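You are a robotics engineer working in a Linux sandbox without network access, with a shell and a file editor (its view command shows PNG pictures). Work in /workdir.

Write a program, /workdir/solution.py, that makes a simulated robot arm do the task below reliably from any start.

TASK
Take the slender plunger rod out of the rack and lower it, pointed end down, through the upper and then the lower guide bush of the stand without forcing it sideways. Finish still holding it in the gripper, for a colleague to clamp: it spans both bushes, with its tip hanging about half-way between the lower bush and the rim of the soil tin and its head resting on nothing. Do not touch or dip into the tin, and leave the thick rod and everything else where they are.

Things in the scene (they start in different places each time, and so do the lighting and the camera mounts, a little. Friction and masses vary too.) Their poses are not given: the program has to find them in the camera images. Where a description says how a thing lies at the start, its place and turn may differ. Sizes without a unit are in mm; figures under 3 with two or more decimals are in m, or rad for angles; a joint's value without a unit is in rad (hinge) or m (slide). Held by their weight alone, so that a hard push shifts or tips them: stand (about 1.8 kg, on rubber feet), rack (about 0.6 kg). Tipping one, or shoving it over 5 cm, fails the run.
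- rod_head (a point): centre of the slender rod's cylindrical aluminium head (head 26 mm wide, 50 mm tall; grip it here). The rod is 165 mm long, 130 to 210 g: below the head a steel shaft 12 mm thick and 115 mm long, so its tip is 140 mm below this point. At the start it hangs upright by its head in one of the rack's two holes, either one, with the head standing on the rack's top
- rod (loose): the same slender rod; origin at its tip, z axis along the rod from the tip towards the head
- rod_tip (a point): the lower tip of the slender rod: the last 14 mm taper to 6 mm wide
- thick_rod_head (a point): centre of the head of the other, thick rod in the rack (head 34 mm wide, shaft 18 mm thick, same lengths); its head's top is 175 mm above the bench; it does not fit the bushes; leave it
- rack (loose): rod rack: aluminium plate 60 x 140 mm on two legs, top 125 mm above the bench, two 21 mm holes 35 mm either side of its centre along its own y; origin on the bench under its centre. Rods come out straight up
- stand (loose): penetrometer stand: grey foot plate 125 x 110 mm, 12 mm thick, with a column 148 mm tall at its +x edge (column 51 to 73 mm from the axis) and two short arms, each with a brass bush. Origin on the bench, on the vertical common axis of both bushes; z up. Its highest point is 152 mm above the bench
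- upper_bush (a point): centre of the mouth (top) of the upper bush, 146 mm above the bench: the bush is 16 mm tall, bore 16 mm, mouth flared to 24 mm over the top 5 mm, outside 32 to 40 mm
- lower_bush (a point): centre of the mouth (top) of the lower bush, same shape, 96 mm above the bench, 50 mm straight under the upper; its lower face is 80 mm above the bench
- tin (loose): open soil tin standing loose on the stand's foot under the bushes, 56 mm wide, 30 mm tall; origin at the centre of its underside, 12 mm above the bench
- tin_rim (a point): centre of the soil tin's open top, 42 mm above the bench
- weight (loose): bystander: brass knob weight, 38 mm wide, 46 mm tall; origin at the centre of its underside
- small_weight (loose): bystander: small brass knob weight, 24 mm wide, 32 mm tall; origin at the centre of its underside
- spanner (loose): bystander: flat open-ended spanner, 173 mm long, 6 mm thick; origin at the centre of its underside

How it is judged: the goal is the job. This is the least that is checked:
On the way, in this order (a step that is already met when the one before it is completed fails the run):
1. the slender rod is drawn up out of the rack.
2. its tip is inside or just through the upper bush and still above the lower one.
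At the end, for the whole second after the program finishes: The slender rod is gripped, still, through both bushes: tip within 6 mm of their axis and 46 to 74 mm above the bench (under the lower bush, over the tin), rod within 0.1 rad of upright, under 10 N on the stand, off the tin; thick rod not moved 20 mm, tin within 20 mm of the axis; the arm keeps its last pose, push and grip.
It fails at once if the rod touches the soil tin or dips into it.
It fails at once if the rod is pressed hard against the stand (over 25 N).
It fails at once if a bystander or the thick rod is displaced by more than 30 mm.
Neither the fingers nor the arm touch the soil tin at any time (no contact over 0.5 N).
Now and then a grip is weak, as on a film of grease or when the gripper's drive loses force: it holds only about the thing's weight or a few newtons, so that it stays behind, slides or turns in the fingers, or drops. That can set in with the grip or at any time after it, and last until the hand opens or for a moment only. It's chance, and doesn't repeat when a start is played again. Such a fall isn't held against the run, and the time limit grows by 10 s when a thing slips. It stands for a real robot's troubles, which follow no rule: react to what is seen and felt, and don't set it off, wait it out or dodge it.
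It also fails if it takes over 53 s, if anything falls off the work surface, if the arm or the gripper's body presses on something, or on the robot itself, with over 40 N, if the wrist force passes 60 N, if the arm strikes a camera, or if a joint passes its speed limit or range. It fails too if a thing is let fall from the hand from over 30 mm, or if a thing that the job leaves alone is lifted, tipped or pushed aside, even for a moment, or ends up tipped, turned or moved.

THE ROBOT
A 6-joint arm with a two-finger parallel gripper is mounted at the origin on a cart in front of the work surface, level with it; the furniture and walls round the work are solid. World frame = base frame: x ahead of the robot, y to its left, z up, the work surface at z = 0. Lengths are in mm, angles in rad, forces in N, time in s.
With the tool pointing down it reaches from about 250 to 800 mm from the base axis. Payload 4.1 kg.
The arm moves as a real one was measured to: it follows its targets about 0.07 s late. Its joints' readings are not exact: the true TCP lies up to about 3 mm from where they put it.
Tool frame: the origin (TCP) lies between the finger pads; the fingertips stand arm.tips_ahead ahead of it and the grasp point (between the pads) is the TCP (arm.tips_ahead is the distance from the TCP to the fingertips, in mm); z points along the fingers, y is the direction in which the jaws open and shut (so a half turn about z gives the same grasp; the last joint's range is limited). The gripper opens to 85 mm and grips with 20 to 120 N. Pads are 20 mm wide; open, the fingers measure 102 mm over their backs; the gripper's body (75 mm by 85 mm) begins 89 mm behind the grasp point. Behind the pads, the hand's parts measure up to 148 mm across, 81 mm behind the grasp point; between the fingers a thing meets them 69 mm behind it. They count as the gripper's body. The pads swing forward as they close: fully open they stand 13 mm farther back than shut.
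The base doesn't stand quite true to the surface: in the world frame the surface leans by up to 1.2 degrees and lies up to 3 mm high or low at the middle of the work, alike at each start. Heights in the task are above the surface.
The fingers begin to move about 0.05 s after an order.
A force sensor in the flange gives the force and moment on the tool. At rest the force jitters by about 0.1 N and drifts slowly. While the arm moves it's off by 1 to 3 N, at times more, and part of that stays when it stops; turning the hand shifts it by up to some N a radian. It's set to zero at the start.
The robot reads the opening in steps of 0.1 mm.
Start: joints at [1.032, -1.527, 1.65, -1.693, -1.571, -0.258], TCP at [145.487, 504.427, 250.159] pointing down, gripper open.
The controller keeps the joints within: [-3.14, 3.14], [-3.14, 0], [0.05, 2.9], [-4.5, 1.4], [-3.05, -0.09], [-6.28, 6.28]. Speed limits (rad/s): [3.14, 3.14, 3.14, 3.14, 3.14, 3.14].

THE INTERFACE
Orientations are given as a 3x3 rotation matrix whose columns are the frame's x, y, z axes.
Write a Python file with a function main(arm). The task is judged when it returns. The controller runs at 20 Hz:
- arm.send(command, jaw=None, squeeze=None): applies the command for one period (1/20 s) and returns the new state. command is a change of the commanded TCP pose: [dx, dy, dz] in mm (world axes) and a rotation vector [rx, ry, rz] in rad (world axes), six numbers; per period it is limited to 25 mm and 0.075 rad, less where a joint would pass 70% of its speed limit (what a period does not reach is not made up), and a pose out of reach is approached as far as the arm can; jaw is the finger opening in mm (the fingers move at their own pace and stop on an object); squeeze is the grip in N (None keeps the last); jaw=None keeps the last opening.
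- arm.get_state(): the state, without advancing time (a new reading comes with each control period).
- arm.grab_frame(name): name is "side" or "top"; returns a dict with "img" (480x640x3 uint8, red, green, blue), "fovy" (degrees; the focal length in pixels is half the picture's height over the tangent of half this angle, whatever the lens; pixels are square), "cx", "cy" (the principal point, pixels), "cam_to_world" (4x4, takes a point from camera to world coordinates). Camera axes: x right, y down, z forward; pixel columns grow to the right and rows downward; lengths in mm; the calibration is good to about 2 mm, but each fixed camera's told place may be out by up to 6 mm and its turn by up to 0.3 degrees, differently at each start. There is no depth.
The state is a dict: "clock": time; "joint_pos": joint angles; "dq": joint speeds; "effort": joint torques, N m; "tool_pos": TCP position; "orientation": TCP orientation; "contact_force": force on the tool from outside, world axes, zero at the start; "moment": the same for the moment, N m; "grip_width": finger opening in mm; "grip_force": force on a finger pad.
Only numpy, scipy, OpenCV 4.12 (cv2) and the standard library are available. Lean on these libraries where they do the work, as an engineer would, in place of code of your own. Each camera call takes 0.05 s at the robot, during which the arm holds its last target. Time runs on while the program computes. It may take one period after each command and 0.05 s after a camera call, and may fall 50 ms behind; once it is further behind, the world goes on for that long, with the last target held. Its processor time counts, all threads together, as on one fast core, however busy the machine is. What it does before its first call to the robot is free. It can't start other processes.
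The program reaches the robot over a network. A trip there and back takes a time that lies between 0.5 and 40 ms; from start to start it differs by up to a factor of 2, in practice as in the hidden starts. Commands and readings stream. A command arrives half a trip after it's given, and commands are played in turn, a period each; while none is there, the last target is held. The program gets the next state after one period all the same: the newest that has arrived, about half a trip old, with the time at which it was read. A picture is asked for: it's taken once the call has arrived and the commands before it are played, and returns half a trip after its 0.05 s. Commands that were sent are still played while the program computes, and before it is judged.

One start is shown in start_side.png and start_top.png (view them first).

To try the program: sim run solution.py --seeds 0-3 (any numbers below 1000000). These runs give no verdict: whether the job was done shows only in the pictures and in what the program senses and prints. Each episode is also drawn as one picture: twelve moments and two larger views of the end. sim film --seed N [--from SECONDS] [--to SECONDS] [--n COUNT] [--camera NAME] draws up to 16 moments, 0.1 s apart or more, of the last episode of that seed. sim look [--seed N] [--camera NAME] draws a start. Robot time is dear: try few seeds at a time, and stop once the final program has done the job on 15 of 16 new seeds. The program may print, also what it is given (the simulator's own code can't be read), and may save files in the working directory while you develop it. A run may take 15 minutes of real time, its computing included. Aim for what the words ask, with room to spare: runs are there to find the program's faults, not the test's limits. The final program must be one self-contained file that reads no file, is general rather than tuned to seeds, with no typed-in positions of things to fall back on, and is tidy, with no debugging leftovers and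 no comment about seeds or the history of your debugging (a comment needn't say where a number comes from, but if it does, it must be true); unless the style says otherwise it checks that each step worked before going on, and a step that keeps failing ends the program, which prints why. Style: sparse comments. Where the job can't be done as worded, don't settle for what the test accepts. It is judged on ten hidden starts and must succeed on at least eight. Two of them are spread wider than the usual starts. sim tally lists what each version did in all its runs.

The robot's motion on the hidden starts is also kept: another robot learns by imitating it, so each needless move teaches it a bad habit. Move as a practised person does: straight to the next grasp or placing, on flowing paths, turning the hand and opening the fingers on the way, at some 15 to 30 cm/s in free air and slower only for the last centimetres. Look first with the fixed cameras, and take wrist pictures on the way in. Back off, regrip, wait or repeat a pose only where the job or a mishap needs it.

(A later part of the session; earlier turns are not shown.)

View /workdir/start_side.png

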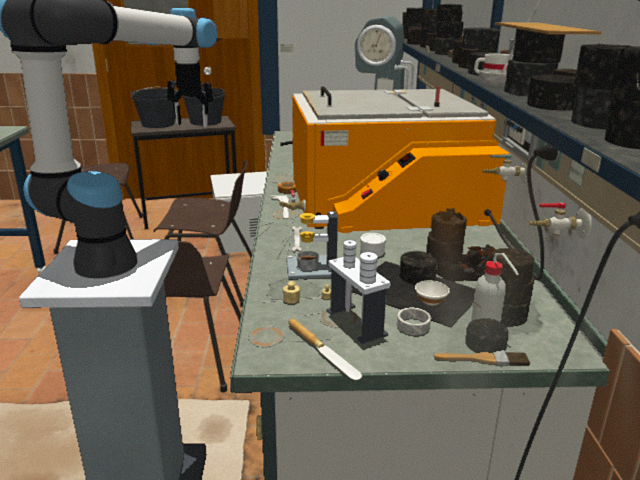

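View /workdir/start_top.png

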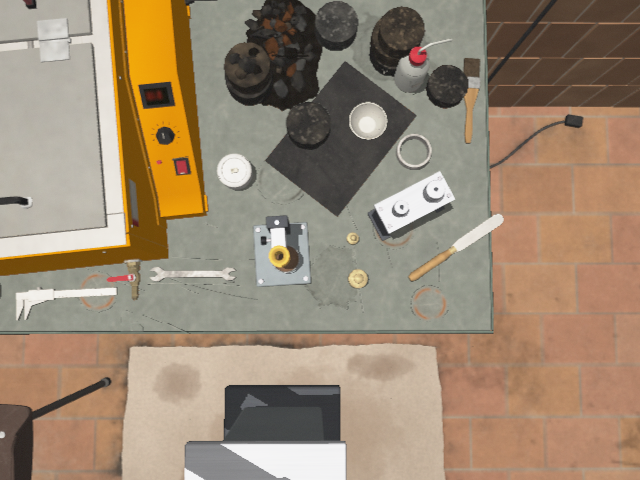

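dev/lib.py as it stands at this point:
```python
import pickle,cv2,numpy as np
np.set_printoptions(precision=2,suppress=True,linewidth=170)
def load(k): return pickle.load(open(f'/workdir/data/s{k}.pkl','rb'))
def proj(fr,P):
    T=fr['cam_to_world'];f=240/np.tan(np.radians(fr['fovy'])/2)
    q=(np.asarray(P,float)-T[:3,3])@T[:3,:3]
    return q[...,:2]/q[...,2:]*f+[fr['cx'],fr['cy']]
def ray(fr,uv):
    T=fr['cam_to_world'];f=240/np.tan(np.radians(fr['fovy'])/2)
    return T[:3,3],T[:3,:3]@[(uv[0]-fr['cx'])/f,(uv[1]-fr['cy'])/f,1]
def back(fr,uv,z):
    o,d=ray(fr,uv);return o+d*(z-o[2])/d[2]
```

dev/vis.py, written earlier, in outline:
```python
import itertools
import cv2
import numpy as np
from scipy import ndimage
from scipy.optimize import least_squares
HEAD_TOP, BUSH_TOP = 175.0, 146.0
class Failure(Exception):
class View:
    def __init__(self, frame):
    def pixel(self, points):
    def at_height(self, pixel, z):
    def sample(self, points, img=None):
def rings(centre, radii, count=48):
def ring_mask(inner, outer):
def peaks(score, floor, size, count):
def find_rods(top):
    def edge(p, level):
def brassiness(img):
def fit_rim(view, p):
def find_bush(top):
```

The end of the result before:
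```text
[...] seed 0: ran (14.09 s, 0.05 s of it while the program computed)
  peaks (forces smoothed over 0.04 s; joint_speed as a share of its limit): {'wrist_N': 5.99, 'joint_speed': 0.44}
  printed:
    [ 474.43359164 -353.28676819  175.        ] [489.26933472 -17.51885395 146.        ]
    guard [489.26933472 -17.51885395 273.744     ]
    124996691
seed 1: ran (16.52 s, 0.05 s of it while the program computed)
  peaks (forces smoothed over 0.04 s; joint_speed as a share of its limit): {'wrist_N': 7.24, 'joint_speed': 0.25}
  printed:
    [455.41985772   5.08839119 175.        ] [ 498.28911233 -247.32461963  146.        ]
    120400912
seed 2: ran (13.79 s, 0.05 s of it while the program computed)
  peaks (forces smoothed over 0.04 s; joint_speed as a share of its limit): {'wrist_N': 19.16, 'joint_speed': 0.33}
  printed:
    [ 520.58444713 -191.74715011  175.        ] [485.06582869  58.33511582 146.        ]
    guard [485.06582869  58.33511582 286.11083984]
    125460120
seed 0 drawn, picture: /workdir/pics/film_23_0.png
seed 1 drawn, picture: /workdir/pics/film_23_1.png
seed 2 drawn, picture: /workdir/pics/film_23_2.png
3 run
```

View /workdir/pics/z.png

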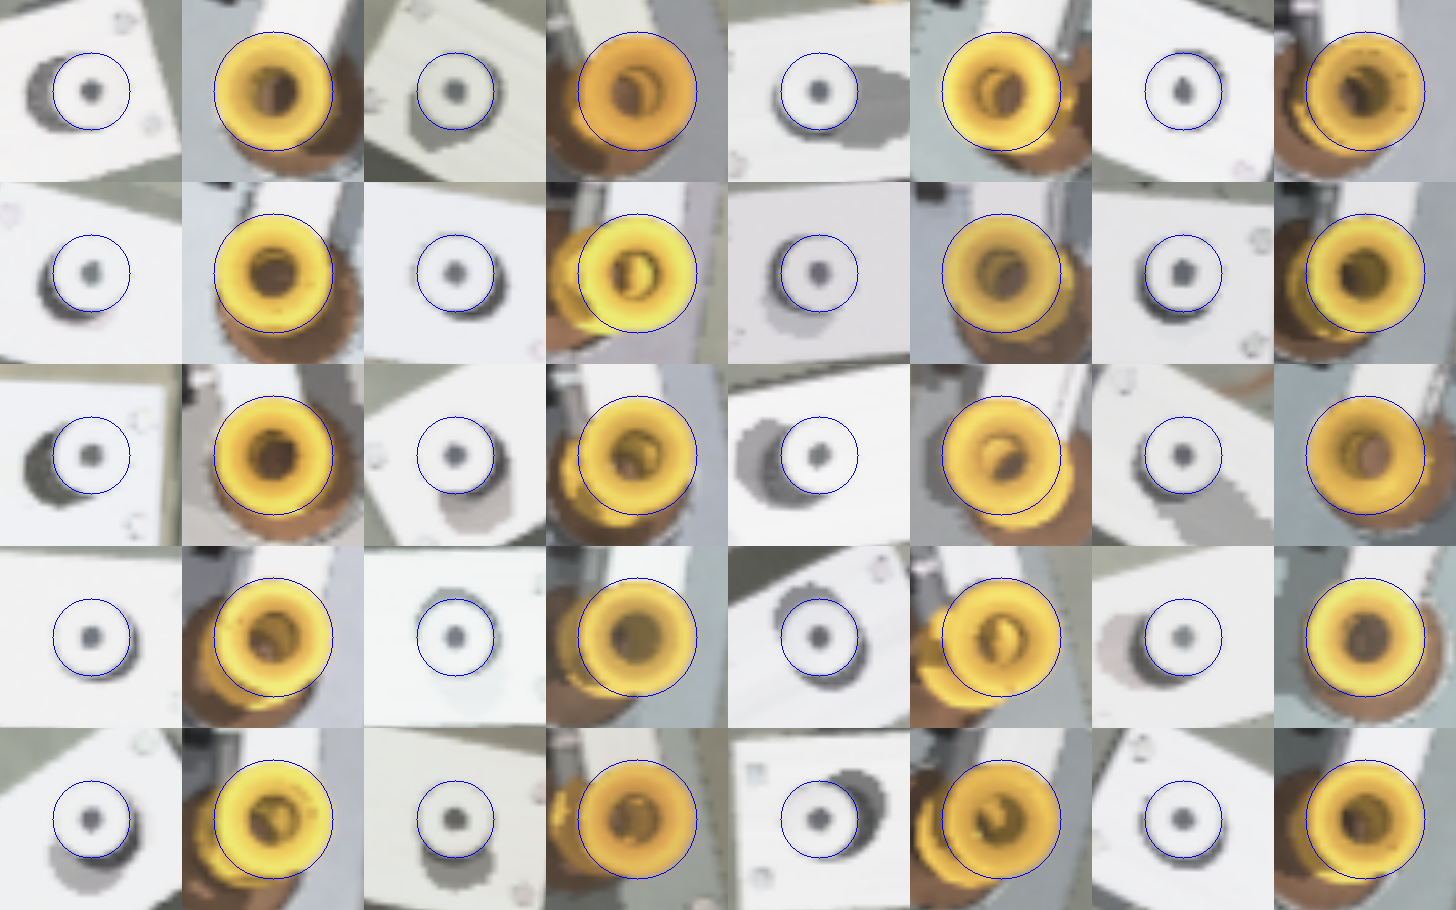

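```bash
cd /workdir; mv data/e_124996691.pkl data/e0.pkl; mv data/e_120400912.pkl data/e1.pkl; mv data/e_125460120.pkl data/e2.pkl
python3 - <<'E'
import sys;sys.path.insert(0,'dev')
from lib import *
rows=[];tops=[]
for k in range(3):
    log,pics=pickle.load(open(f'data/e{k}.pkl','rb'))
    r=[];t=[]
    for f in pics[1:]:
        p=f['state']['tool_pos'];u,v=proj(f['side'],p).round().astype(int)
        im=np.pad(f['side']['img'],((100,100),(0,0),(0,0)))
        r.append(cv2.resize(im[v+100-70:v+100+85,u-42:u+42,::-1],None,fx=3,fy=3,interpolation=cv2.INTER_CUBIC))
        if f['tag'] in('hover','grip','over'):
            im=f['top']['img'][...,::-1].copy()
            for h in (0,300):cv2.drawMarker(im,tuple(proj(f['top'],p+[0,0,h]).round().astype(int)),(0,0,255),0,6)
            t.append(im[80:480,60:600])
    rows.append(np.hstack(r));tops.append(np.hstack(t))
    if k!=1:
      for c,s in log[::3]: print(k,round(s['clock'],2),c,s['tool_pos']-c,s['contact_force'],s['moment']*10,round(s['grip_width'],1),round(s['grip_force'],1))
cv2.imwrite('pics/z.png',np.vstack(rows));cv2.imwrite('pics/z2.png',np.vstack(tops))
E
```

View /workdir/pics/z.png

View /workdir/pics/z2.png

```text
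0 0.22 [145.69 503.9  250.14] [-0.15  0.48  0.02] [-0.14  0.32 -0.05] [0.22 0.07 0.02] 85.4 0.0
0 0.37 [148.59 496.34 249.92] [-1.71  4.44  0.07] [-0.77  1.18 -0.11] [ 0.89  0.37 -0.03] 65.8 0.0
0 0.52 [154.7  480.4  249.45] [-3.21  8.39  0.18] [-0.27  0.99 -0.58] [ 0.8   0.43 -0.07] 50.0 0.0
0 0.67 [163.71 456.91 248.76] [-4.54 11.93  0.32] [-0.87  1.4   0.25] [0.77 0.38 0.01] 50.0 0.0
0 0.82 [175.31 426.66 247.87] [-5.72 15.06  0.45] [-1.8   0.7   0.35] [ 0.8   0.37 -0.03] 50.0 0.0
0 0.97 [189.19 390.47 246.81] [-6.72 17.82  0.56] [-1.68  0.13 -0.81] [ 0.63  0.39 -0.04] 50.0 0.0
0 1.12 [205.04 349.15 245.6 ] [-7.59 20.19  0.67] [-1.58  1.61 -0.18] [ 0.6   0.46 -0.01] 50.0 0.0
0 1.27 [222.54 303.51 244.26] [-8.29 22.17  0.75] [-1.28  1.18 -0.38] [ 0.52  0.51 -0.02] 50.0 0.0
0 1.42 [241.39 254.36 242.82] [-8.86 23.79  0.81] [-1.66  0.94 -1.03] [ 0.47  0.64 -0.03] 50.0 0.0
0 1.57 [261.28 202.51 241.3 ] [-9.29 25.04  0.85] [-2.02  0.81 -0.11] [ 0.46  0.67 -0.  ] 50.0 0.0
0 1.72 [281.89 148.76 239.72] [-9.58 25.94  0.86] [-0.72  2.19 -0.31] [ 0.37  0.59 -0.  ] 50.0 0.0
0 1.87 [302.91  93.94 238.12] [-9.67 26.44  0.93] [-1.04  0.63 -0.09] [ 0.49  0.68 -0.08] 50.0 0.0
0 2.02 [324.04  38.85 236.5 ] [-9.75 26.52  0.87] [-1.75  0.56  0.17] [ 0.35  0.71 -0.04] 50.0 0.0
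0 2.17 [344.96 -15.71 234.9 ] [-9.67 26.19  0.88] [-2.61  0.62 -0.65] [ 0.22  0.73 -0.01] 50.0 0.0
0 2.32 [365.37 -68.91 233.34] [-9.45 25.43  0.88] [-2.5   1.66  1.14] [0.1  0.73 0.04] 50.0 0.0
0 2.47 [ 384.94 -119.95  231.84] [-9.1  24.3   0.83] [-2.13  0.93 -0.09] [0.1  0.78 0.04] 50.0 0.0
0 2.62 [ 403.38 -168.02  230.43] [-8.58 22.76  0.77] [-2.44  0.37 -0.42] [0.06 0.74 0.03] 50.0 0.0
0 2.77 [ 420.37 -212.31  229.13] [-7.9  20.85  0.69] [-1.52  1.99 -1.33] [ 0.    0.82 -0.  ] 50.0 0.0
0 2.92 [ 435.59 -252.01  227.97] [-7.05 18.56  0.59] [-1.7   0.61 -0.52] [-0.04  0.82 -0.03] 50.0 0.0
0 3.07 [ 448.75 -286.31  226.96] [-6.05 15.86  0.47] [-2.82  0.65  0.06] [-0.22  0.81  0.04] 50.0 0.0
0 3.22 [ 459.52 -314.4   226.14] [-4.91 12.8   0.34] [-2.98 -0.54  0.56] [-0.2   0.88  0.  ] 50.0 0.0
0 3.37 [ 467.6  -335.46  225.52] [-3.61  9.33  0.22] [-3.15 -0.94 -0.2 ] [-0.35  0.88  0.02] 50.0 0.0
0 3.52 [ 472.67 -348.7   225.13] [-2.15  5.5   0.07] [-2.85  0.41 -0.79] [-0.3   0.89  0.05] 50.0 0.0
0 3.67 [ 474.43 -353.29  225.  ] [-0.56  1.28  0.  ] [-2.95 -0.04 -0.45] [-0.4   0.84  0.01] 50.0 0.0
0 3.82 [ 474.43 -353.29  225.  ] [-0.01 -0.04 -0.07] [-2.92  0.88 -0.28] [ 0.38  1.09 -0.04] 50.0 0.0
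0 3.97 [ 474.43 -353.29  225.  ] [0.01 0.01 0.01] [-3.21  0.57 -0.55] [0.37 1.1  0.02] 50.0 0.0
0 4.24 [ 474.43 -353.29  220.81] [ 0.05 -0.05  2.86] [-3.07  0.23  0.9 ] [0.3  1.04 0.06] 50.0 0.0
0 4.39 [ 474.43 -353.29  210.1 ] [ 0.06 -0.04  5.72] [-3.42  0.45  0.33] [0.21 1.12 0.07] 50.0 0.0
0 4.54 [ 474.43 -353.29  195.66] [ 0.05 -0.04  7.22] [-2.83  0.79  0.16] [0.29 1.11 0.02] 50.0 0.0
0 4.69 [ 474.43 -353.29  180.29] [ 0.01 -0.01  7.32] [-3.35 -0.34  0.51] [0.29 1.06 0.02] 50.0 0.0
0 4.84 [ 474.43 -353.29  166.78] [-0.02  0.01  6.12] [-3.03  0.27  0.22] [0.21 1.   0.04] 50.0 0.0
0 4.99 [ 474.43 -353.29  157.93] [-0.04  0.06  3.57] [-2.45 -0.11  0.02] [0.21 1.08 0.08] 50.0 0.0
0 5.14 [ 474.43 -353.29  156.  ] [-0.06  0.09  0.2 ] [-3.43  0.   -0.74] [0.15 1.06 0.09] 50.0 0.0
0 5.29 [ 474.43 -353.29  156.  ] [-0.01  0.01 -0.04] [-3.36 -0.01  0.57] [0.17 1.21 0.06] 50.0 0.0
0 5.56 [ 474.43 -353.29  156.  ] [-0.01  0.01 -0.01] [-3.03 -0.06  0.28] [0.15 1.12 0.03] 37.8 0.0
0 5.71 [ 474.43 -353.29  156.  ] [ 0.17 -0.13  0.41] [-2.97  0.11  4.08] [1.1  0.88 0.17] 22.6 61.0
0 5.86 [ 474.43 -353.29  156.  ] [ 0.16 -0.11  0.4 ] [-2.92  0.47  4.11] [1.1  0.61 0.06] 22.6 61.1
0 6.01 [ 474.43 -353.29  156.  ] [ 0.16 -0.13  0.39] [-3.2   0.32  4.07] [1.11 0.66 0.04] 22.6 61.1
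0 6.16 [ 474.43 -353.29  156.  ] [ 0.15 -0.12  0.38] [-2.9   0.28  4.06] [1.08 0.63 0.14] 22.6 61.1
0 6.42 [ 474.43 -353.29  158.59] [ 0.01  0.02 -1.97] [-3.39 -0.1  -2.66] [0.24 1.17 0.14] 22.6 60.5
0 6.58 [ 474.43 -353.29  170.9 ] [-0.14  0.17 -7.07] [-3.46  0.15 -2.88] [0.38 0.98 0.01] 22.6 60.5
0 6.72 [ 474.43 -353.29  190.77] [ -0.11   0.11 -10.39] [-2.35  0.   -2.2 ] [ 0.3   0.94 -0.01] 22.6 60.5
0 6.88 [ 474.43 -353.29  215.37] [ -0.06   0.07 -12.33] [-2.73 -0.02 -1.59] [0.35 1.01 0.07] 22.6 60.5
0 7.03 [ 474.43 -353.29  241.87] [ -0.02   0.04 -12.89] [-2.79 -0.29 -2.36] [0.14 0.96 0.1 ] 22.6 60.5
0 7.17 [ 474.43 -353.29  267.42] [  0.01  -0.   -12.11] [-3.47  0.91 -1.88] [0.3  1.02 0.05] 22.6 60.5
0 7.33 [ 474.43 -353.29  289.18] [ 0.02 -0.02 -9.98] [-2.39  0.51 -1.8 ] [0.2  1.03 0.08] 22.6 60.5
0 7.47 [ 474.43 -353.29  304.32] [ 0.03 -0.03 -6.49] [-2.92  0.65 -1.76] [0.22 0.91 0.03] 22.6 60.5
0 7.62 [ 474.43 -353.29  310.  ] [ 0.03 -0.02 -1.68] [-3.11  0.5  -2.25] [0.27 0.89 0.03] 22.6 60.5
0 7.78 [ 474.43 -353.29  310.  ] [-0.02  0.01 -0.09] [-2.8   0.56 -2.33] [0.29 0.87 0.05] 22.6 60.5
0 7.92 [ 474.43 -353.29  310.  ] [-0.04  0.05 -0.17] [-2.77  0.48 -2.11] [ 0.27  0.84 -0.01] 22.6 60.5
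0 8.2 [ 474.46 -352.67  310.  ] [-0.03 -0.51 -0.16] [-2.6   0.11 -2.29] [-0.06  0.87  0.04] 22.6 60.5
0 8.35 [ 474.85 -343.89  310.  ] [-0.31 -5.14 -0.29] [-3.52 -1.55 -1.25] [-1.11  1.05  0.06] 22.6 60.5
0 8.5 [ 475.64 -326.04  310.  ] [-0.47 -9.36 -0.26] [-2.77 -0.35 -1.84] [-0.76  1.07  0.01] 22.6 60.5
0 8.65 [ 476.75 -300.82  310.  ] [ -0.58 -12.7   -0.22] [-3.05 -2.2  -2.51] [-0.74  1.13  0.15] 22.6 60.5
0 8.8 [ 478.12 -269.94  310.  ] [ -0.68 -15.22  -0.17] [-2.47 -0.32 -2.14] [-0.49  1.04  0.09] 22.6 60.5
0 8.95 [ 479.66 -235.1   310.  ] [ -0.72 -16.94  -0.15] [-4.71 -1.27 -2.17] [-0.44  1.14  0.16] 22.6 60.6
0 9.1 [ 481.3  -197.98  310.  ] [ -0.74 -17.84  -0.12] [-3.6  -0.38 -1.93] [-0.1   1.    0.07] 22.6 60.5
0 9.25 [ 482.96 -160.3   310.  ] [ -0.75 -17.95  -0.1 ] [-2.94 -0.26 -1.42] [0.1  1.01 0.12] 22.6 60.5
0 9.4 [ 484.58 -123.76  310.  ] [ -0.72 -17.22  -0.1 ] [-3.89 -0.42 -0.88] [0.24 1.12 0.12] 22.6 60.5
0 9.55 [486.06 -90.04 310.  ] [ -0.67 -15.71  -0.08] [-2.86  0.21 -2.11] [0.45 1.15 0.09] 22.6 60.5
0 9.7 [487.35 -60.86 310.  ] [ -0.57 -13.38  -0.07] [-2.78  0.34 -1.92] [0.68 1.01 0.14] 22.6 60.5
0 9.85 [488.37 -37.92 310.  ] [ -0.48 -10.23  -0.11] [-2.89  0.43 -1.09] [0.85 1.03 0.12] 22.6 60.5
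0 10.0 [489.03 -22.9  310.  ] [-0.32 -6.27 -0.1 ] [-3.01  0.94 -2.27] [1.05 1.05 0.14] 22.6 60.5
0 10.15 [489.27 -17.52 310.  ] [-0.13 -1.47 -0.11] [-2.65  1.08 -1.98] [1.31 0.91 0.08] 22.6 60.5
0 10.3 [489.27 -17.52 310.  ] [-0.05  0.09 -0.12] [-2.88 -0.56 -1.66] [-0.04  1.01  0.12] 22.6 60.5
0 10.45 [489.27 -17.52 310.  ] [-0.05  0.03 -0.12] [-2.93 -0.26 -1.99] [-0.04  1.03  0.12] 22.6 60.5
0 10.72 [489.27 -17.52 309.95] [-0.05  0.02 -0.1 ] [-3.21 -0.64 -2.05] [-0.05  0.96  0.08] 22.6 60.5
0 10.88 [489.27 -17.52 309.25] [-0.05  0.01  0.29] [-2.92 -0.22 -1.56] [-0.04  1.04  0.08] 22.6 60.5
0 11.03 [489.27 -17.52 307.77] [-0.05  0.01  0.65] [-3.01 -0.01 -1.49] [0.09 0.97 0.07] 22.6 60.5
0 11.18 [489.27 -17.52 305.57] [-0.04  0.02  1.01] [-3.62 -0.09 -1.91] [0.1  1.08 0.07] 22.6 60.5
0 11.32 [489.27 -17.52 302.72] [-0.05  0.03  1.28] [-3.69  0.04 -1.64] [0.08 1.13 0.08] 22.6 60.5
0 11.47 [489.27 -17.52 299.29] [-0.05  0.03  1.58] [-2.89  0.2  -2.24] [0.23 1.06 0.11] 22.6 60.5
0 11.62 [489.27 -17.52 295.33] [-0.05  0.03  1.82] [-3.35  0.17 -0.73] [0.27 1.15 0.06] 22.6 60.5
0 11.78 [489.27 -17.52 290.92] [-0.07  0.03  2.01] [-2.71  0.1  -1.03] [0.2  1.03 0.01] 22.6 60.5
0 11.93 [489.27 -17.52 286.11] [-0.08  0.01  2.21] [-3.68 -0.32 -0.67] [-0.83  4.63  0.04] 22.6 60.5
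0 12.07 [489.27 -17.52 280.98] [-0.29 -0.05  2.28] [-5.47 -0.13 -0.19] [-2.98 12.43  0.06] 22.6 60.6
0 12.22 [489.27 -17.52 275.59] [-0.5  -0.15  2.37] [-8.1  -0.71  1.18] [-5.54 21.42  0.17] 22.6 60.6
0 12.38 [489.27 -17.52 273.74] [-0.74 -0.16 -0.28] [-8.72 -1.03 -0.62] [-6.67 24.19  0.13] 22.6 60.5
0 12.53 [489.27 -17.52 273.74] [-0.72 -0.18 -0.41] [-8.97 -1.29 -0.21] [-6.44 25.5   0.13] 22.6 60.5
0 12.68 [489.27 -17.52 273.74] [-0.72 -0.18 -0.4 ] [-8.92 -1.24 -0.11] [-6.49 25.42  0.11] 22.6 60.5
2 0.22 [145.71 504.   250.13] [-0.2   0.41  0.02] [-0.1   0.41  0.16] [0.22 0.05 0.04] 85.4 0.0
2 0.37 [149.01 497.86 249.91] [-2.15  3.91  0.05] [-0.86  0.4  -0.34] [0.63 0.35 0.04] 67.0 0.0
2 0.52 [155.98 484.93 249.44] [-4.06  7.52  0.23] [-0.65  0.1  -0.5 ] [0.52 0.34 0.04] 50.1 0.0
2 0.67 [166.26 465.86 248.76] [-5.75 10.74  0.38] [-0.16  1.44 -0.3 ] [0.53 0.28 0.03] 50.0 0.0
2 0.82 [179.49 441.31 247.87] [-7.28 13.61  0.5 ] [0.   0.83 1.16] [ 0.47  0.28 -0.05] 50.0 0.0
2 0.97 [195.31 411.94 246.81] [-8.6  16.11  0.62] [-0.76  0.69  1.41] [ 0.36  0.27 -0.  ] 50.0 0.0
2 1.12 [213.38 378.4  245.6 ] [-9.73 18.28  0.72] [0.27 0.37 0.5 ] [ 0.33  0.28 -0.05] 50.0 0.0
2 1.27 [233.34 341.35 244.26] [-10.68  20.1    0.78] [-1.42  0.07 -0.19] [0.3  0.28 0.07] 50.0 0.0
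2 1.42 [254.84 301.46 242.82] [-11.42  21.57   0.86] [ 0.77 -0.41 -2.28] [0.24 0.25 0.  ] 50.0 0.0
2 1.57 [277.52 259.37 241.3 ] [-12.01  22.7    0.9 ] [-0.85  1.26 -0.07] [0.07 0.15 0.05] 50.0 0.0
2 1.72 [301.02 215.75 239.72] [-12.4   23.48   0.91] [ 0.1   0.11 -1.13] [0.04 0.21 0.06] 50.0 0.0
2 1.87 [325.   171.25 238.11] [-12.58  23.94   0.96] [ 0.18 -0.1  -0.1 ] [-0.03  0.18  0.02] 50.0 0.0
2 2.02 [349.09 126.53 236.5 ] [-12.64  24.     0.9 ] [-1.24  1.36 -0.11] [-0.06  0.14  0.11] 50.0 0.0
2 2.17 [372.95  82.26 234.9 ] [-12.5   23.71   0.92] [-0.42  0.77  0.25] [-0.07  0.1   0.04] 50.0 0.0
2 2.32 [396.22  39.07 233.34] [-12.17  23.06   0.91] [ 0.31  0.44 -0.25] [-0.18  0.    0.07] 50.0 0.0
2 2.47 [418.54  -2.36 231.84] [-11.67  22.04   0.87] [-0.1   0.12 -0.57] [-0.22 -0.02  0.14] 50.0 0.0
2 2.62 [439.56 -41.37 230.43] [-10.97  20.66   0.8 ] [0.02 0.94 0.16] [-0.25 -0.08  0.05] 50.0 0.0
2 2.77 [458.93 -77.32 229.13] [-10.09  18.94   0.73] [ 0.02  1.45 -1.05] [-0.25 -0.06  0.12] 50.0 0.0
2 2.92 [ 476.29 -109.55  227.97] [-9.01 16.86  0.64] [ 0.11  1.11 -0.03] [-0.43 -0.12  0.08] 50.0 0.0
2 3.07 [ 491.29 -137.38  226.96] [-7.72 14.43  0.52] [-0.04  0.73 -0.01] [-0.39 -0.21  0.08] 50.0 0.0
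2 3.22 [ 503.58 -160.18  226.14] [-6.27 11.66  0.4 ] [ 0.12 -0.57 -0.18] [-0.46 -0.26  0.1 ] 50.0 0.0
2 3.37 [ 512.79 -177.28  225.52] [-4.61  8.53  0.27] [0.27 0.31 0.18] [-0.45 -0.22  0.17] 50.0 0.0
2 3.52 [ 518.58 -188.02  225.13] [-2.75  5.06  0.12] [1.1  1.   0.36] [-0.52 -0.35  0.12] 50.0 0.0
2 3.67 [ 520.58 -191.75  225.  ] [-0.7   1.23  0.03] [ 0.42 -0.06  0.35] [-0.6  -0.31  0.09] 50.0 0.0
2 3.82 [ 520.58 -191.75  225.  ] [ 0.   -0.04 -0.06] [-0.26  0.79  0.2 ] [ 0.   -0.01  0.11] 50.0 0.0
2 3.97 [ 520.58 -191.75  225.  ] [ 0.02  0.   -0.  ] [-0.41  0.59  0.27] [ 0.03 -0.03  0.13] 50.0 0.0
2 4.24 [ 520.58 -191.75  220.81] [ 0.07 -0.04  3.07] [0.   0.71 0.66] [ 0.   -0.03  0.15] 50.0 0.0
2 4.39 [ 520.58 -191.75  210.1 ] [ 0.08 -0.04  6.32] [-0.05  0.29  0.79] [ 0.1  -0.04  0.09] 50.0 0.0
2 4.54 [ 520.58 -191.75  195.66] [ 0.08 -0.03  8.02] [-0.11  0.03  0.84] [ 0.09 -0.08  0.07] 50.0 0.0
2 4.69 [ 520.58 -191.75  180.29] [ 0.03 -0.    8.17] [0.47 0.14 1.28] [0.06 0.01 0.05] 50.0 0.0
2 4.84 [ 520.58 -191.75  166.78] [-0.01  0.01  6.89] [0.55 1.42 0.19] [ 0.04 -0.03  0.05] 50.0 0.0
2 4.99 [ 520.58 -191.75  157.93] [-0.05  0.03  4.08] [-0.12  0.59 -0.67] [0.06 0.03 0.11] 50.0 0.0
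2 5.14 [ 520.58 -191.75  156.  ] [-0.07  0.05  0.33] [0.22 0.27 0.39] [ 0.1  -0.01  0.07] 50.0 0.0
2 5.29 [ 520.58 -191.75  156.  ] [-0.01  0.01 -0.03] [0.18 0.55 0.66] [ 0.07 -0.06  0.07] 50.0 0.0
2 5.57 [ 520.58 -191.75  156.  ] [0.01 0.   0.01] [0.44 0.31 0.34] [ 0.1  -0.06  0.1 ] 39.1 0.0
2 5.72 [ 520.58 -191.75  156.  ] [ 0.07 -0.1   0.35] [-1.62  0.59  5.05] [1.3  5.1  0.13] 22.7 61.0
2 5.87 [ 520.58 -191.75  156.  ] [ 0.08 -0.1   0.37] [-1.48  0.74  5.34] [1.42 4.89 0.12] 22.7 61.0
2 6.02 [ 520.58 -191.75  156.  ] [ 0.08 -0.12  0.37] [-1.54  0.7   5.33] [1.36 4.9  0.11] 22.7 61.0
2 6.17 [ 520.58 -191.75  156.  ] [ 0.08 -0.1   0.37] [-1.38  0.71  5.29] [1.36 4.9  0.1 ] 22.7 61.0
2 6.45 [ 520.58 -191.75  158.59] [-0.04 -0.03 -2.03] [-0.2   0.08 -1.57] [-0.5   0.98  0.11] 22.7 60.4
2 6.6 [ 520.58 -191.75  170.9 ] [-0.19  0.14 -7.74] [-0.35 -0.24 -3.15] [0.15 0.02 0.09] 22.7 60.4
2 6.75 [ 520.58 -191.75  190.77] [ -0.13   0.1  -11.5 ] [ 1.19  0.95 -2.65] [0.14 0.19 0.05] 22.7 60.4
2 6.9 [ 520.58 -191.75  215.37] [ -0.1    0.06 -13.72] [-0.33  0.35 -2.31] [0.05 1.07 0.1 ] 22.7 60.4
2 7.05 [ 520.58 -191.75  241.87] [ -0.08   0.03 -14.41] [-0.22  0.73 -2.42] [-0.1   2.01  0.05] 22.7 60.4
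2 7.2 [ 520.58 -191.75  267.42] [ -0.07   0.02 -13.61] [-0.22  0.14 -2.16] [-0.15  2.2   0.13] 22.7 60.3
2 7.35 [ 520.58 -191.75  289.18] [  0.02  -0.   -11.2 ] [-0.46  1.08 -2.03] [0.08 0.2  0.18] 22.7 60.4
2 7.5 [ 520.58 -191.75  304.32] [ 0.03 -0.01 -7.36] [ 0.44  0.45 -1.73] [0.17 0.13 0.08] 22.7 60.4
2 7.65 [ 520.58 -191.75  310.  ] [ 0.05 -0.01 -2.01] [-0.02  0.11 -1.65] [0.19 0.14 0.06] 22.7 60.4
2 7.8 [ 520.58 -191.75  310.  ] [ 0.    0.02 -0.09] [ 0.22  0.4  -2.41] [0.09 0.18 0.07] 22.7 60.4
2 7.95 [ 520.58 -191.75  310.  ] [-0.05  0.03 -0.16] [ 0.31  0.57 -2.34] [0.07 0.15 0.08] 22.7 60.4
2 8.23 [ 520.52 -191.29  310.  ] [ 0.04 -0.39 -0.15] [ 0.3   0.41 -2.24] [-0.13  0.13  0.09] 22.7 60.4
2 8.38 [ 519.59 -184.74  310.  ] [ 0.55 -4.19 -0.22] [ 0.3  -0.47 -1.64] [-0.78 -0.07  0.02] 22.7 60.4
2 8.53 [ 517.7  -171.45  310.  ] [ 1.05 -7.7  -0.22] [ 0.62  0.05 -1.54] [-0.57 -0.12  0.08] 22.7 60.4
2 8.68 [ 515.03 -152.67  310.  ] [  1.46 -10.5   -0.2 ] [ 0.75 -0.04 -1.9 ] [-0.44 -0.02  0.04] 22.7 60.4
2 8.83 [ 511.77 -129.67  310.  ] [  1.77 -12.61  -0.18] [-0.08 -0.81 -1.27] [-0.36 -0.06  0.07] 22.7 60.4
2 8.98 [ 508.08 -103.72  310.  ] [  2.   -14.06  -0.17] [ 0.   -0.43 -1.41] [-0.14 -0.02  0.04] 22.7 60.4
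2 9.13 [504.16 -76.08 310.  ] [  2.11 -14.83  -0.15] [ 0.26 -0.96 -2.74] [ 0.    0.   -0.01] 22.7 60.4
2 9.28 [500.17 -48.01 310.  ] [  2.12 -14.91  -0.14] [ 0.61 -0.6  -1.95] [0.16 0.11 0.  ] 22.7 60.4
2 9.43 [496.3  -20.79 310.  ] [  2.04 -14.34  -0.13] [ 1.41  1.3  -1.07] [0.26 0.12 0.  ] 22.7 60.4
2 9.58 [492.74   4.32 310.  ] [  1.88 -13.1   -0.07] [ 1.12  0.05 -2.4 ] [0.35 0.14 0.07] 22.7 60.4
2 9.73 [489.65  26.05 310.  ] [  1.57 -11.16  -0.11] [ 0.38 -0.44 -2.4 ] [0.58 0.24 0.03] 22.7 60.4
2 9.88 [487.22  43.14 310.  ] [ 1.17 -8.57 -0.12] [ 0.36  0.6  -2.48] [ 0.7   0.19 -0.03] 22.7 60.4
2 10.03 [485.64  54.33 310.  ] [ 0.7  -5.27 -0.12] [-0.07  1.23 -1.02] [0.87 0.11 0.  ] 22.7 60.4
2 10.18 [485.07  58.34 310.  ] [ 0.12 -1.32 -0.14] [-0.19  0.01 -1.85] [ 1.05  0.2  -0.01] 22.7 60.4
2 10.33 [485.07  58.34 310.  ] [-0.06  0.07 -0.13] [ 0.24  0.17 -1.9 ] [ 0.17  0.1  -0.01] 22.7 60.4
2 10.48 [485.07  58.34 310.  ] [-0.06  0.03 -0.15] [ 0.33 -0.18 -2.13] [ 0.14  0.13 -0.03] 22.7 60.4
2 10.76 [485.07  58.34 309.95] [-0.06  0.02 -0.09] [ 0.18  0.33 -2.09] [0.06 0.1  0.02] 22.7 60.4
2 10.91 [485.07  58.34 309.25] [-0.05  0.01  0.32] [ 0.38 -0.46 -2.03] [ 0.15  0.09 -0.05] 22.7 60.4
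2 11.06 [485.07  58.34 307.77] [-0.05  0.01  0.73] [ 0.33 -0.03 -1.7 ] [ 0.05  0.09 -0.  ] 22.7 60.4
2 11.21 [485.07  58.34 305.57] [-0.05  0.01  1.09] [ 0.47 -0.05 -1.05] [ 0.07 -0.01  0.03] 22.7 60.4
2 11.36 [485.07  58.34 302.72] [-0.05  0.02  1.44] [-0.09 -0.06 -1.53] [ 0.04 -0.05  0.07] 22.7 60.4
2 11.51 [485.07  58.34 299.29] [-0.05  0.01  1.75] [ 0.18  0.38 -1.3 ] [0.1  0.02 0.02] 22.7 60.4
2 11.66 [485.07  58.34 295.33] [-0.05  0.01  2.02] [ 0.16  0.6  -1.22] [ 0.07 -0.04  0.1 ] 22.7 60.4
2 11.81 [485.07  58.34 290.92] [-0.08  0.01  2.23] [ 0.61  0.06 -0.9 ] [-0.21  0.66  0.07] 22.7 60.4
2 11.96 [485.07  58.34 286.11] [-0.11 -0.05  2.49] [-1.44  0.1   8.38] [-1.69  7.55  0.12] 22.7 61.3
2 12.11 [485.07  58.34 286.11] [ 0.18 -0.13  1.27] [-4.08  0.12 18.72] [-1.31 18.8   0.18] 22.7 62.3
2 12.26 [485.07  58.34 286.11] [ 0.17 -0.12  1.26] [-4.1  -0.33 18.78] [-1.38 18.66  0.2 ] 22.7 62.3
```

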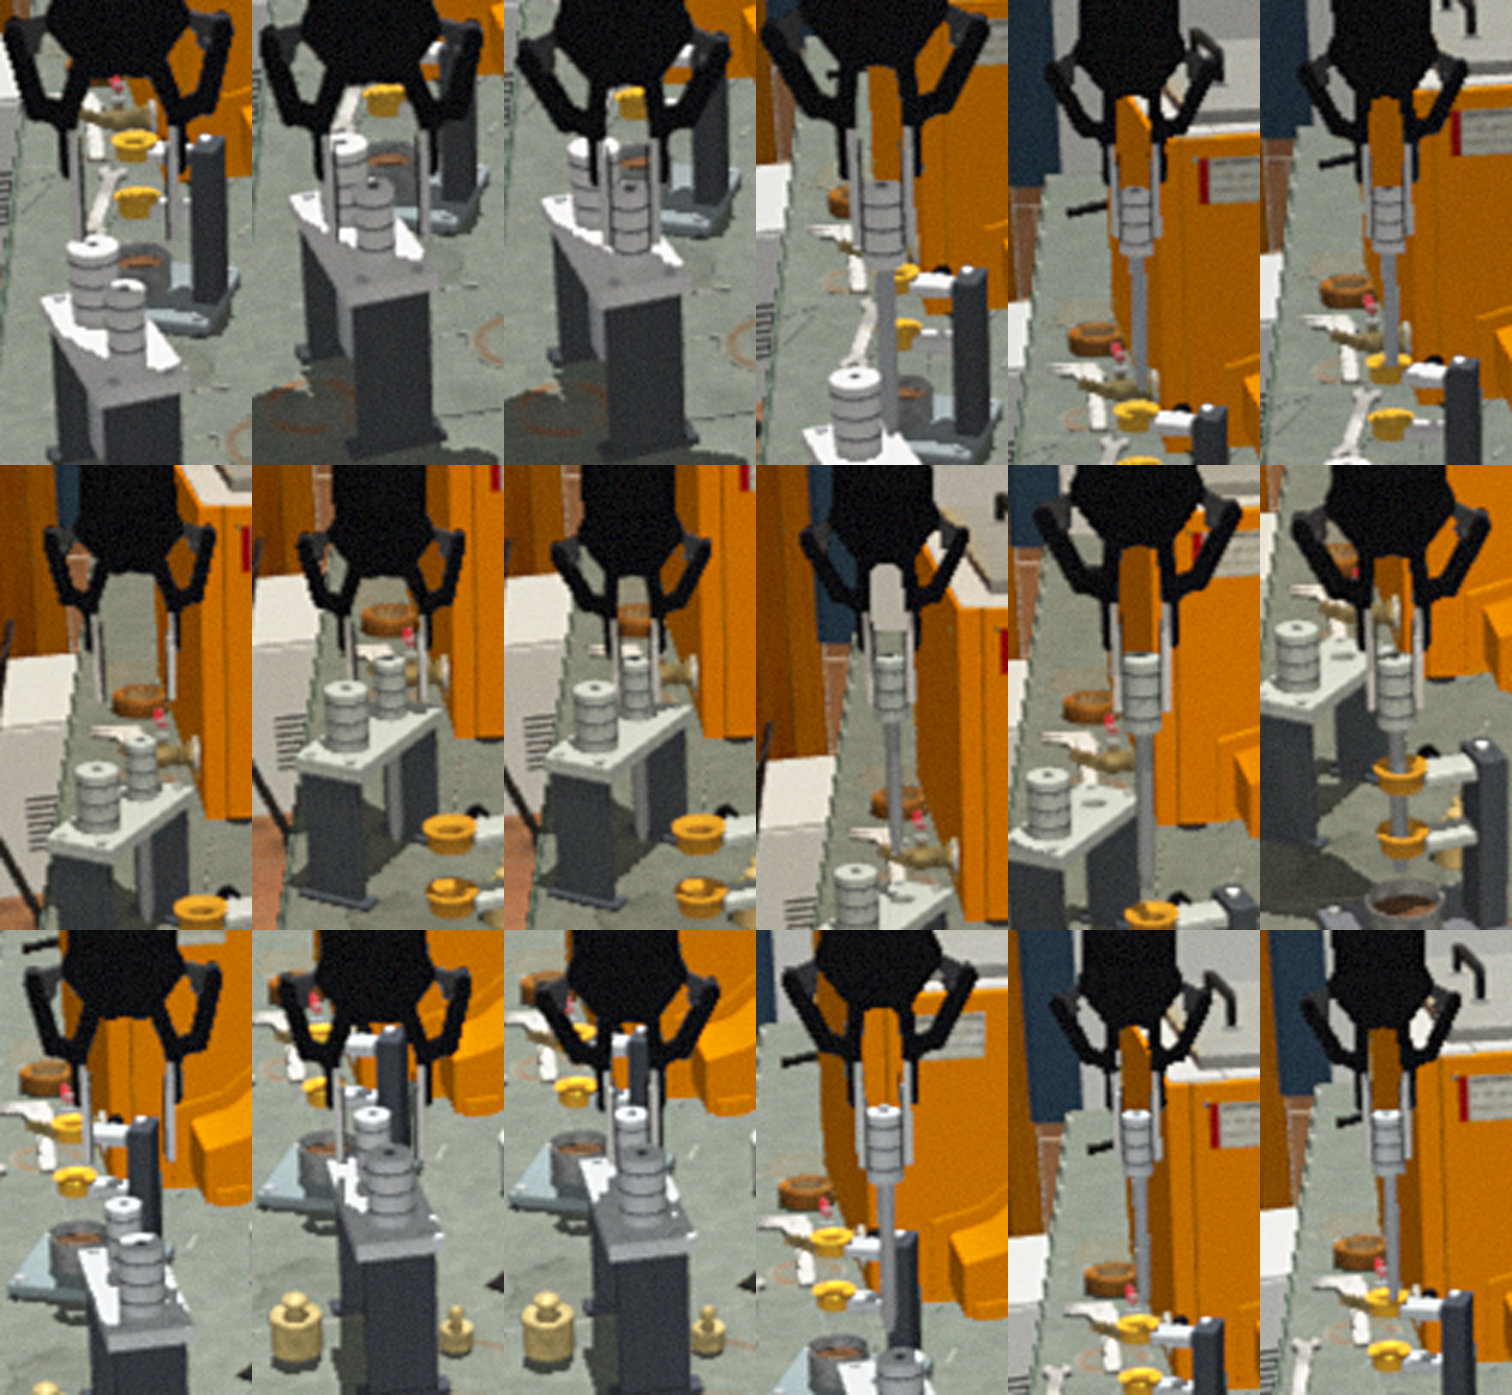

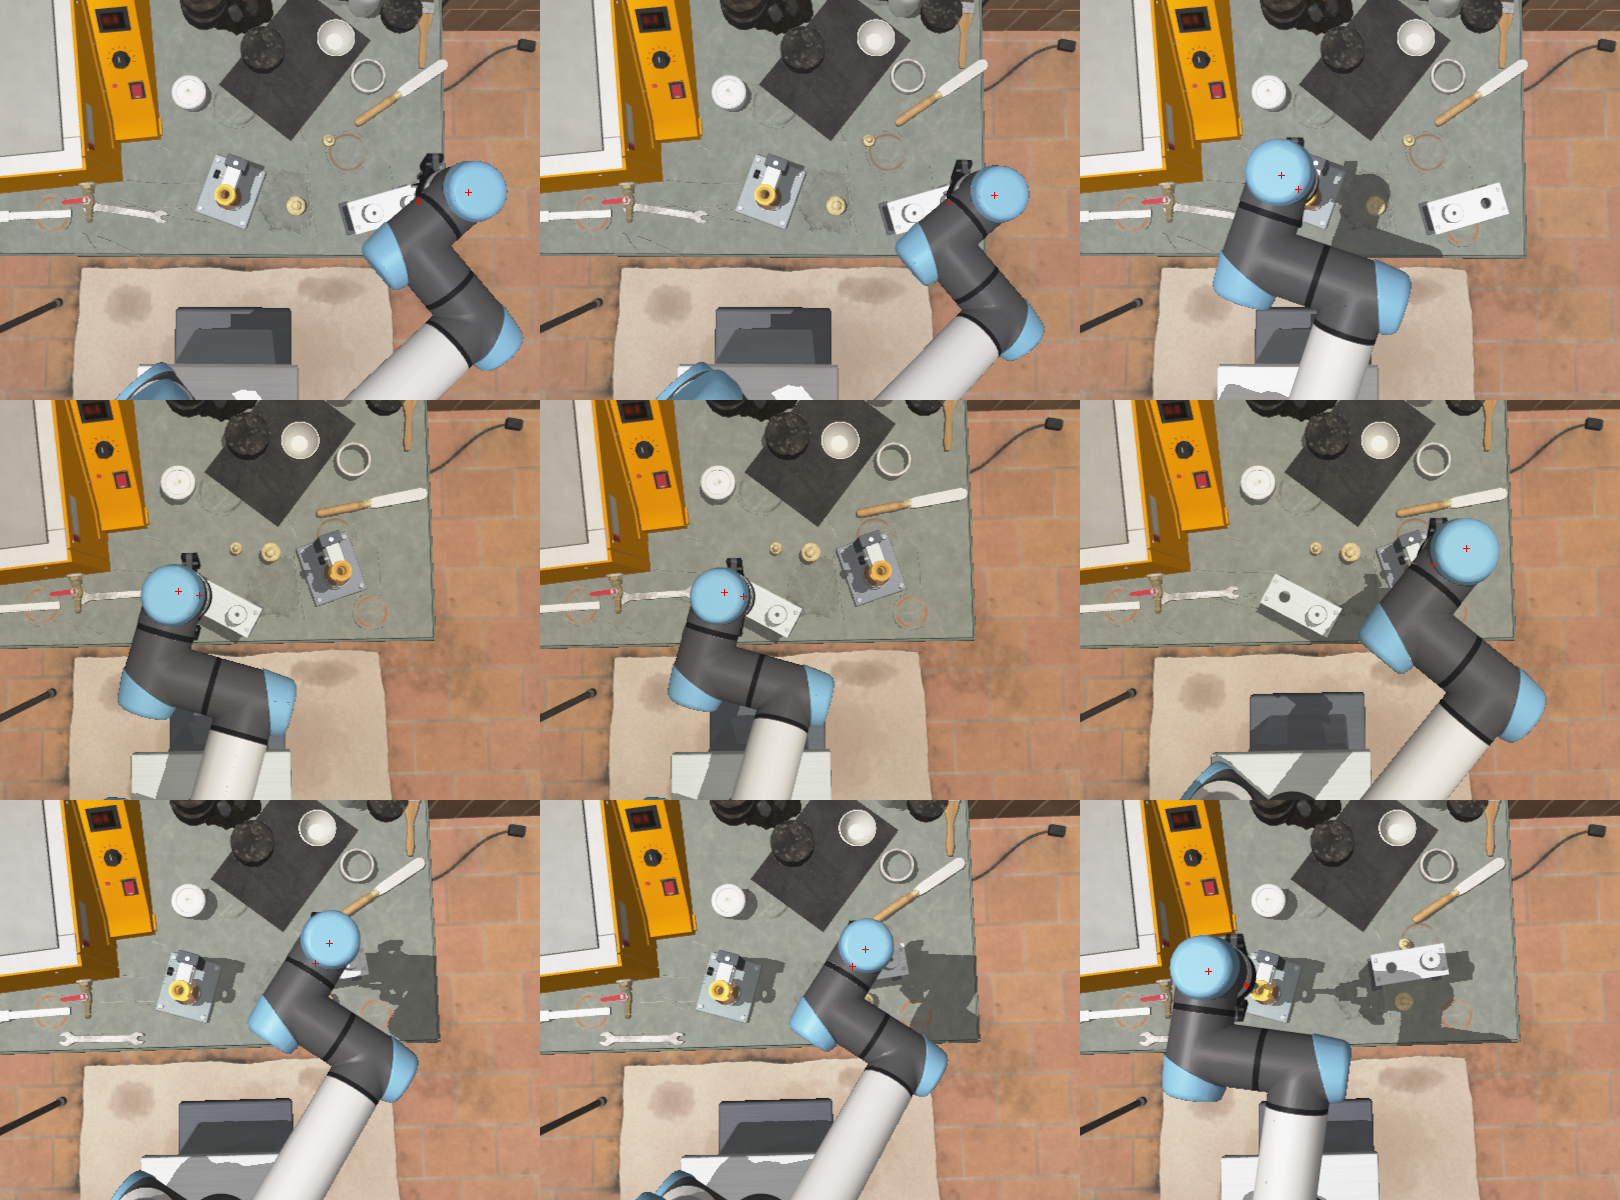

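```bash
cd /workdir; python3 - <<'E'
import sys;sys.path.insert(0,'dev')
from lib import *
from vis import *
r=[];s=[]
for k,i in((0,1),(0,5),(1,1),(2,5)):
    log,pics=pickle.load(open(f'data/e{k}.pkl','rb'));f=pics[i]
    p=f['state']['tool_pos'];u,v=proj(f['top'],p+[0,0,350]).round().astype(int)
    r.append(cv2.resize(f['top']['img'][v-48:v+48,u-48:u+48,::-1],None,fx=4,fy=4,interpolation=cv2.INTER_CUBIC))
    f=pics[2 if i==1 else -1];p=f['state']['tool_pos']
    u,v=proj(f['side'],p+[0,0,320]).round().astype(int);im=np.pad(f['side']['img'],((100,100),(0,0),(0,0)))
    c=cv2.resize(im[v+100-48:v+148,u-48:u+48,::-1],None,fx=4,fy=4,interpolation=cv2.INTER_CUBIC)
    for h in range(260,400,20):
        q=(proj(f['side'],p+[0,0,h])-[u-48,v-48]+.5)*4;cv2.drawMarker(c,tuple(q.astype(int)),(0,0,255),0,8);cv2.putText(c,str(h),tuple(q.astype(int)+5),0,.4,(0,0,255))
    s.append(c)
T=[]
for k in range(20):
    d=load(k);b=find_bush(View(d['top']))[0][0];u,v=proj(d['side'],b).round().astype(int)
    c=cv2.resize(d['side']['img'][v-16:v+20,u-18:u+43,::-1],(307,180),interpolation=cv2.INTER_CUBIC);T.append(c)
T=np.vstack([np.hstack(T[i:i+5]) for i in range(0,20,5)]);T=np.pad(T,((0,0),(0,1),(0,0)))
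cv2.imwrite('pics/z.png',np.vstack([np.hstack(r),np.hstack(s),T]))
E
```

View /workdir/pics/z.png

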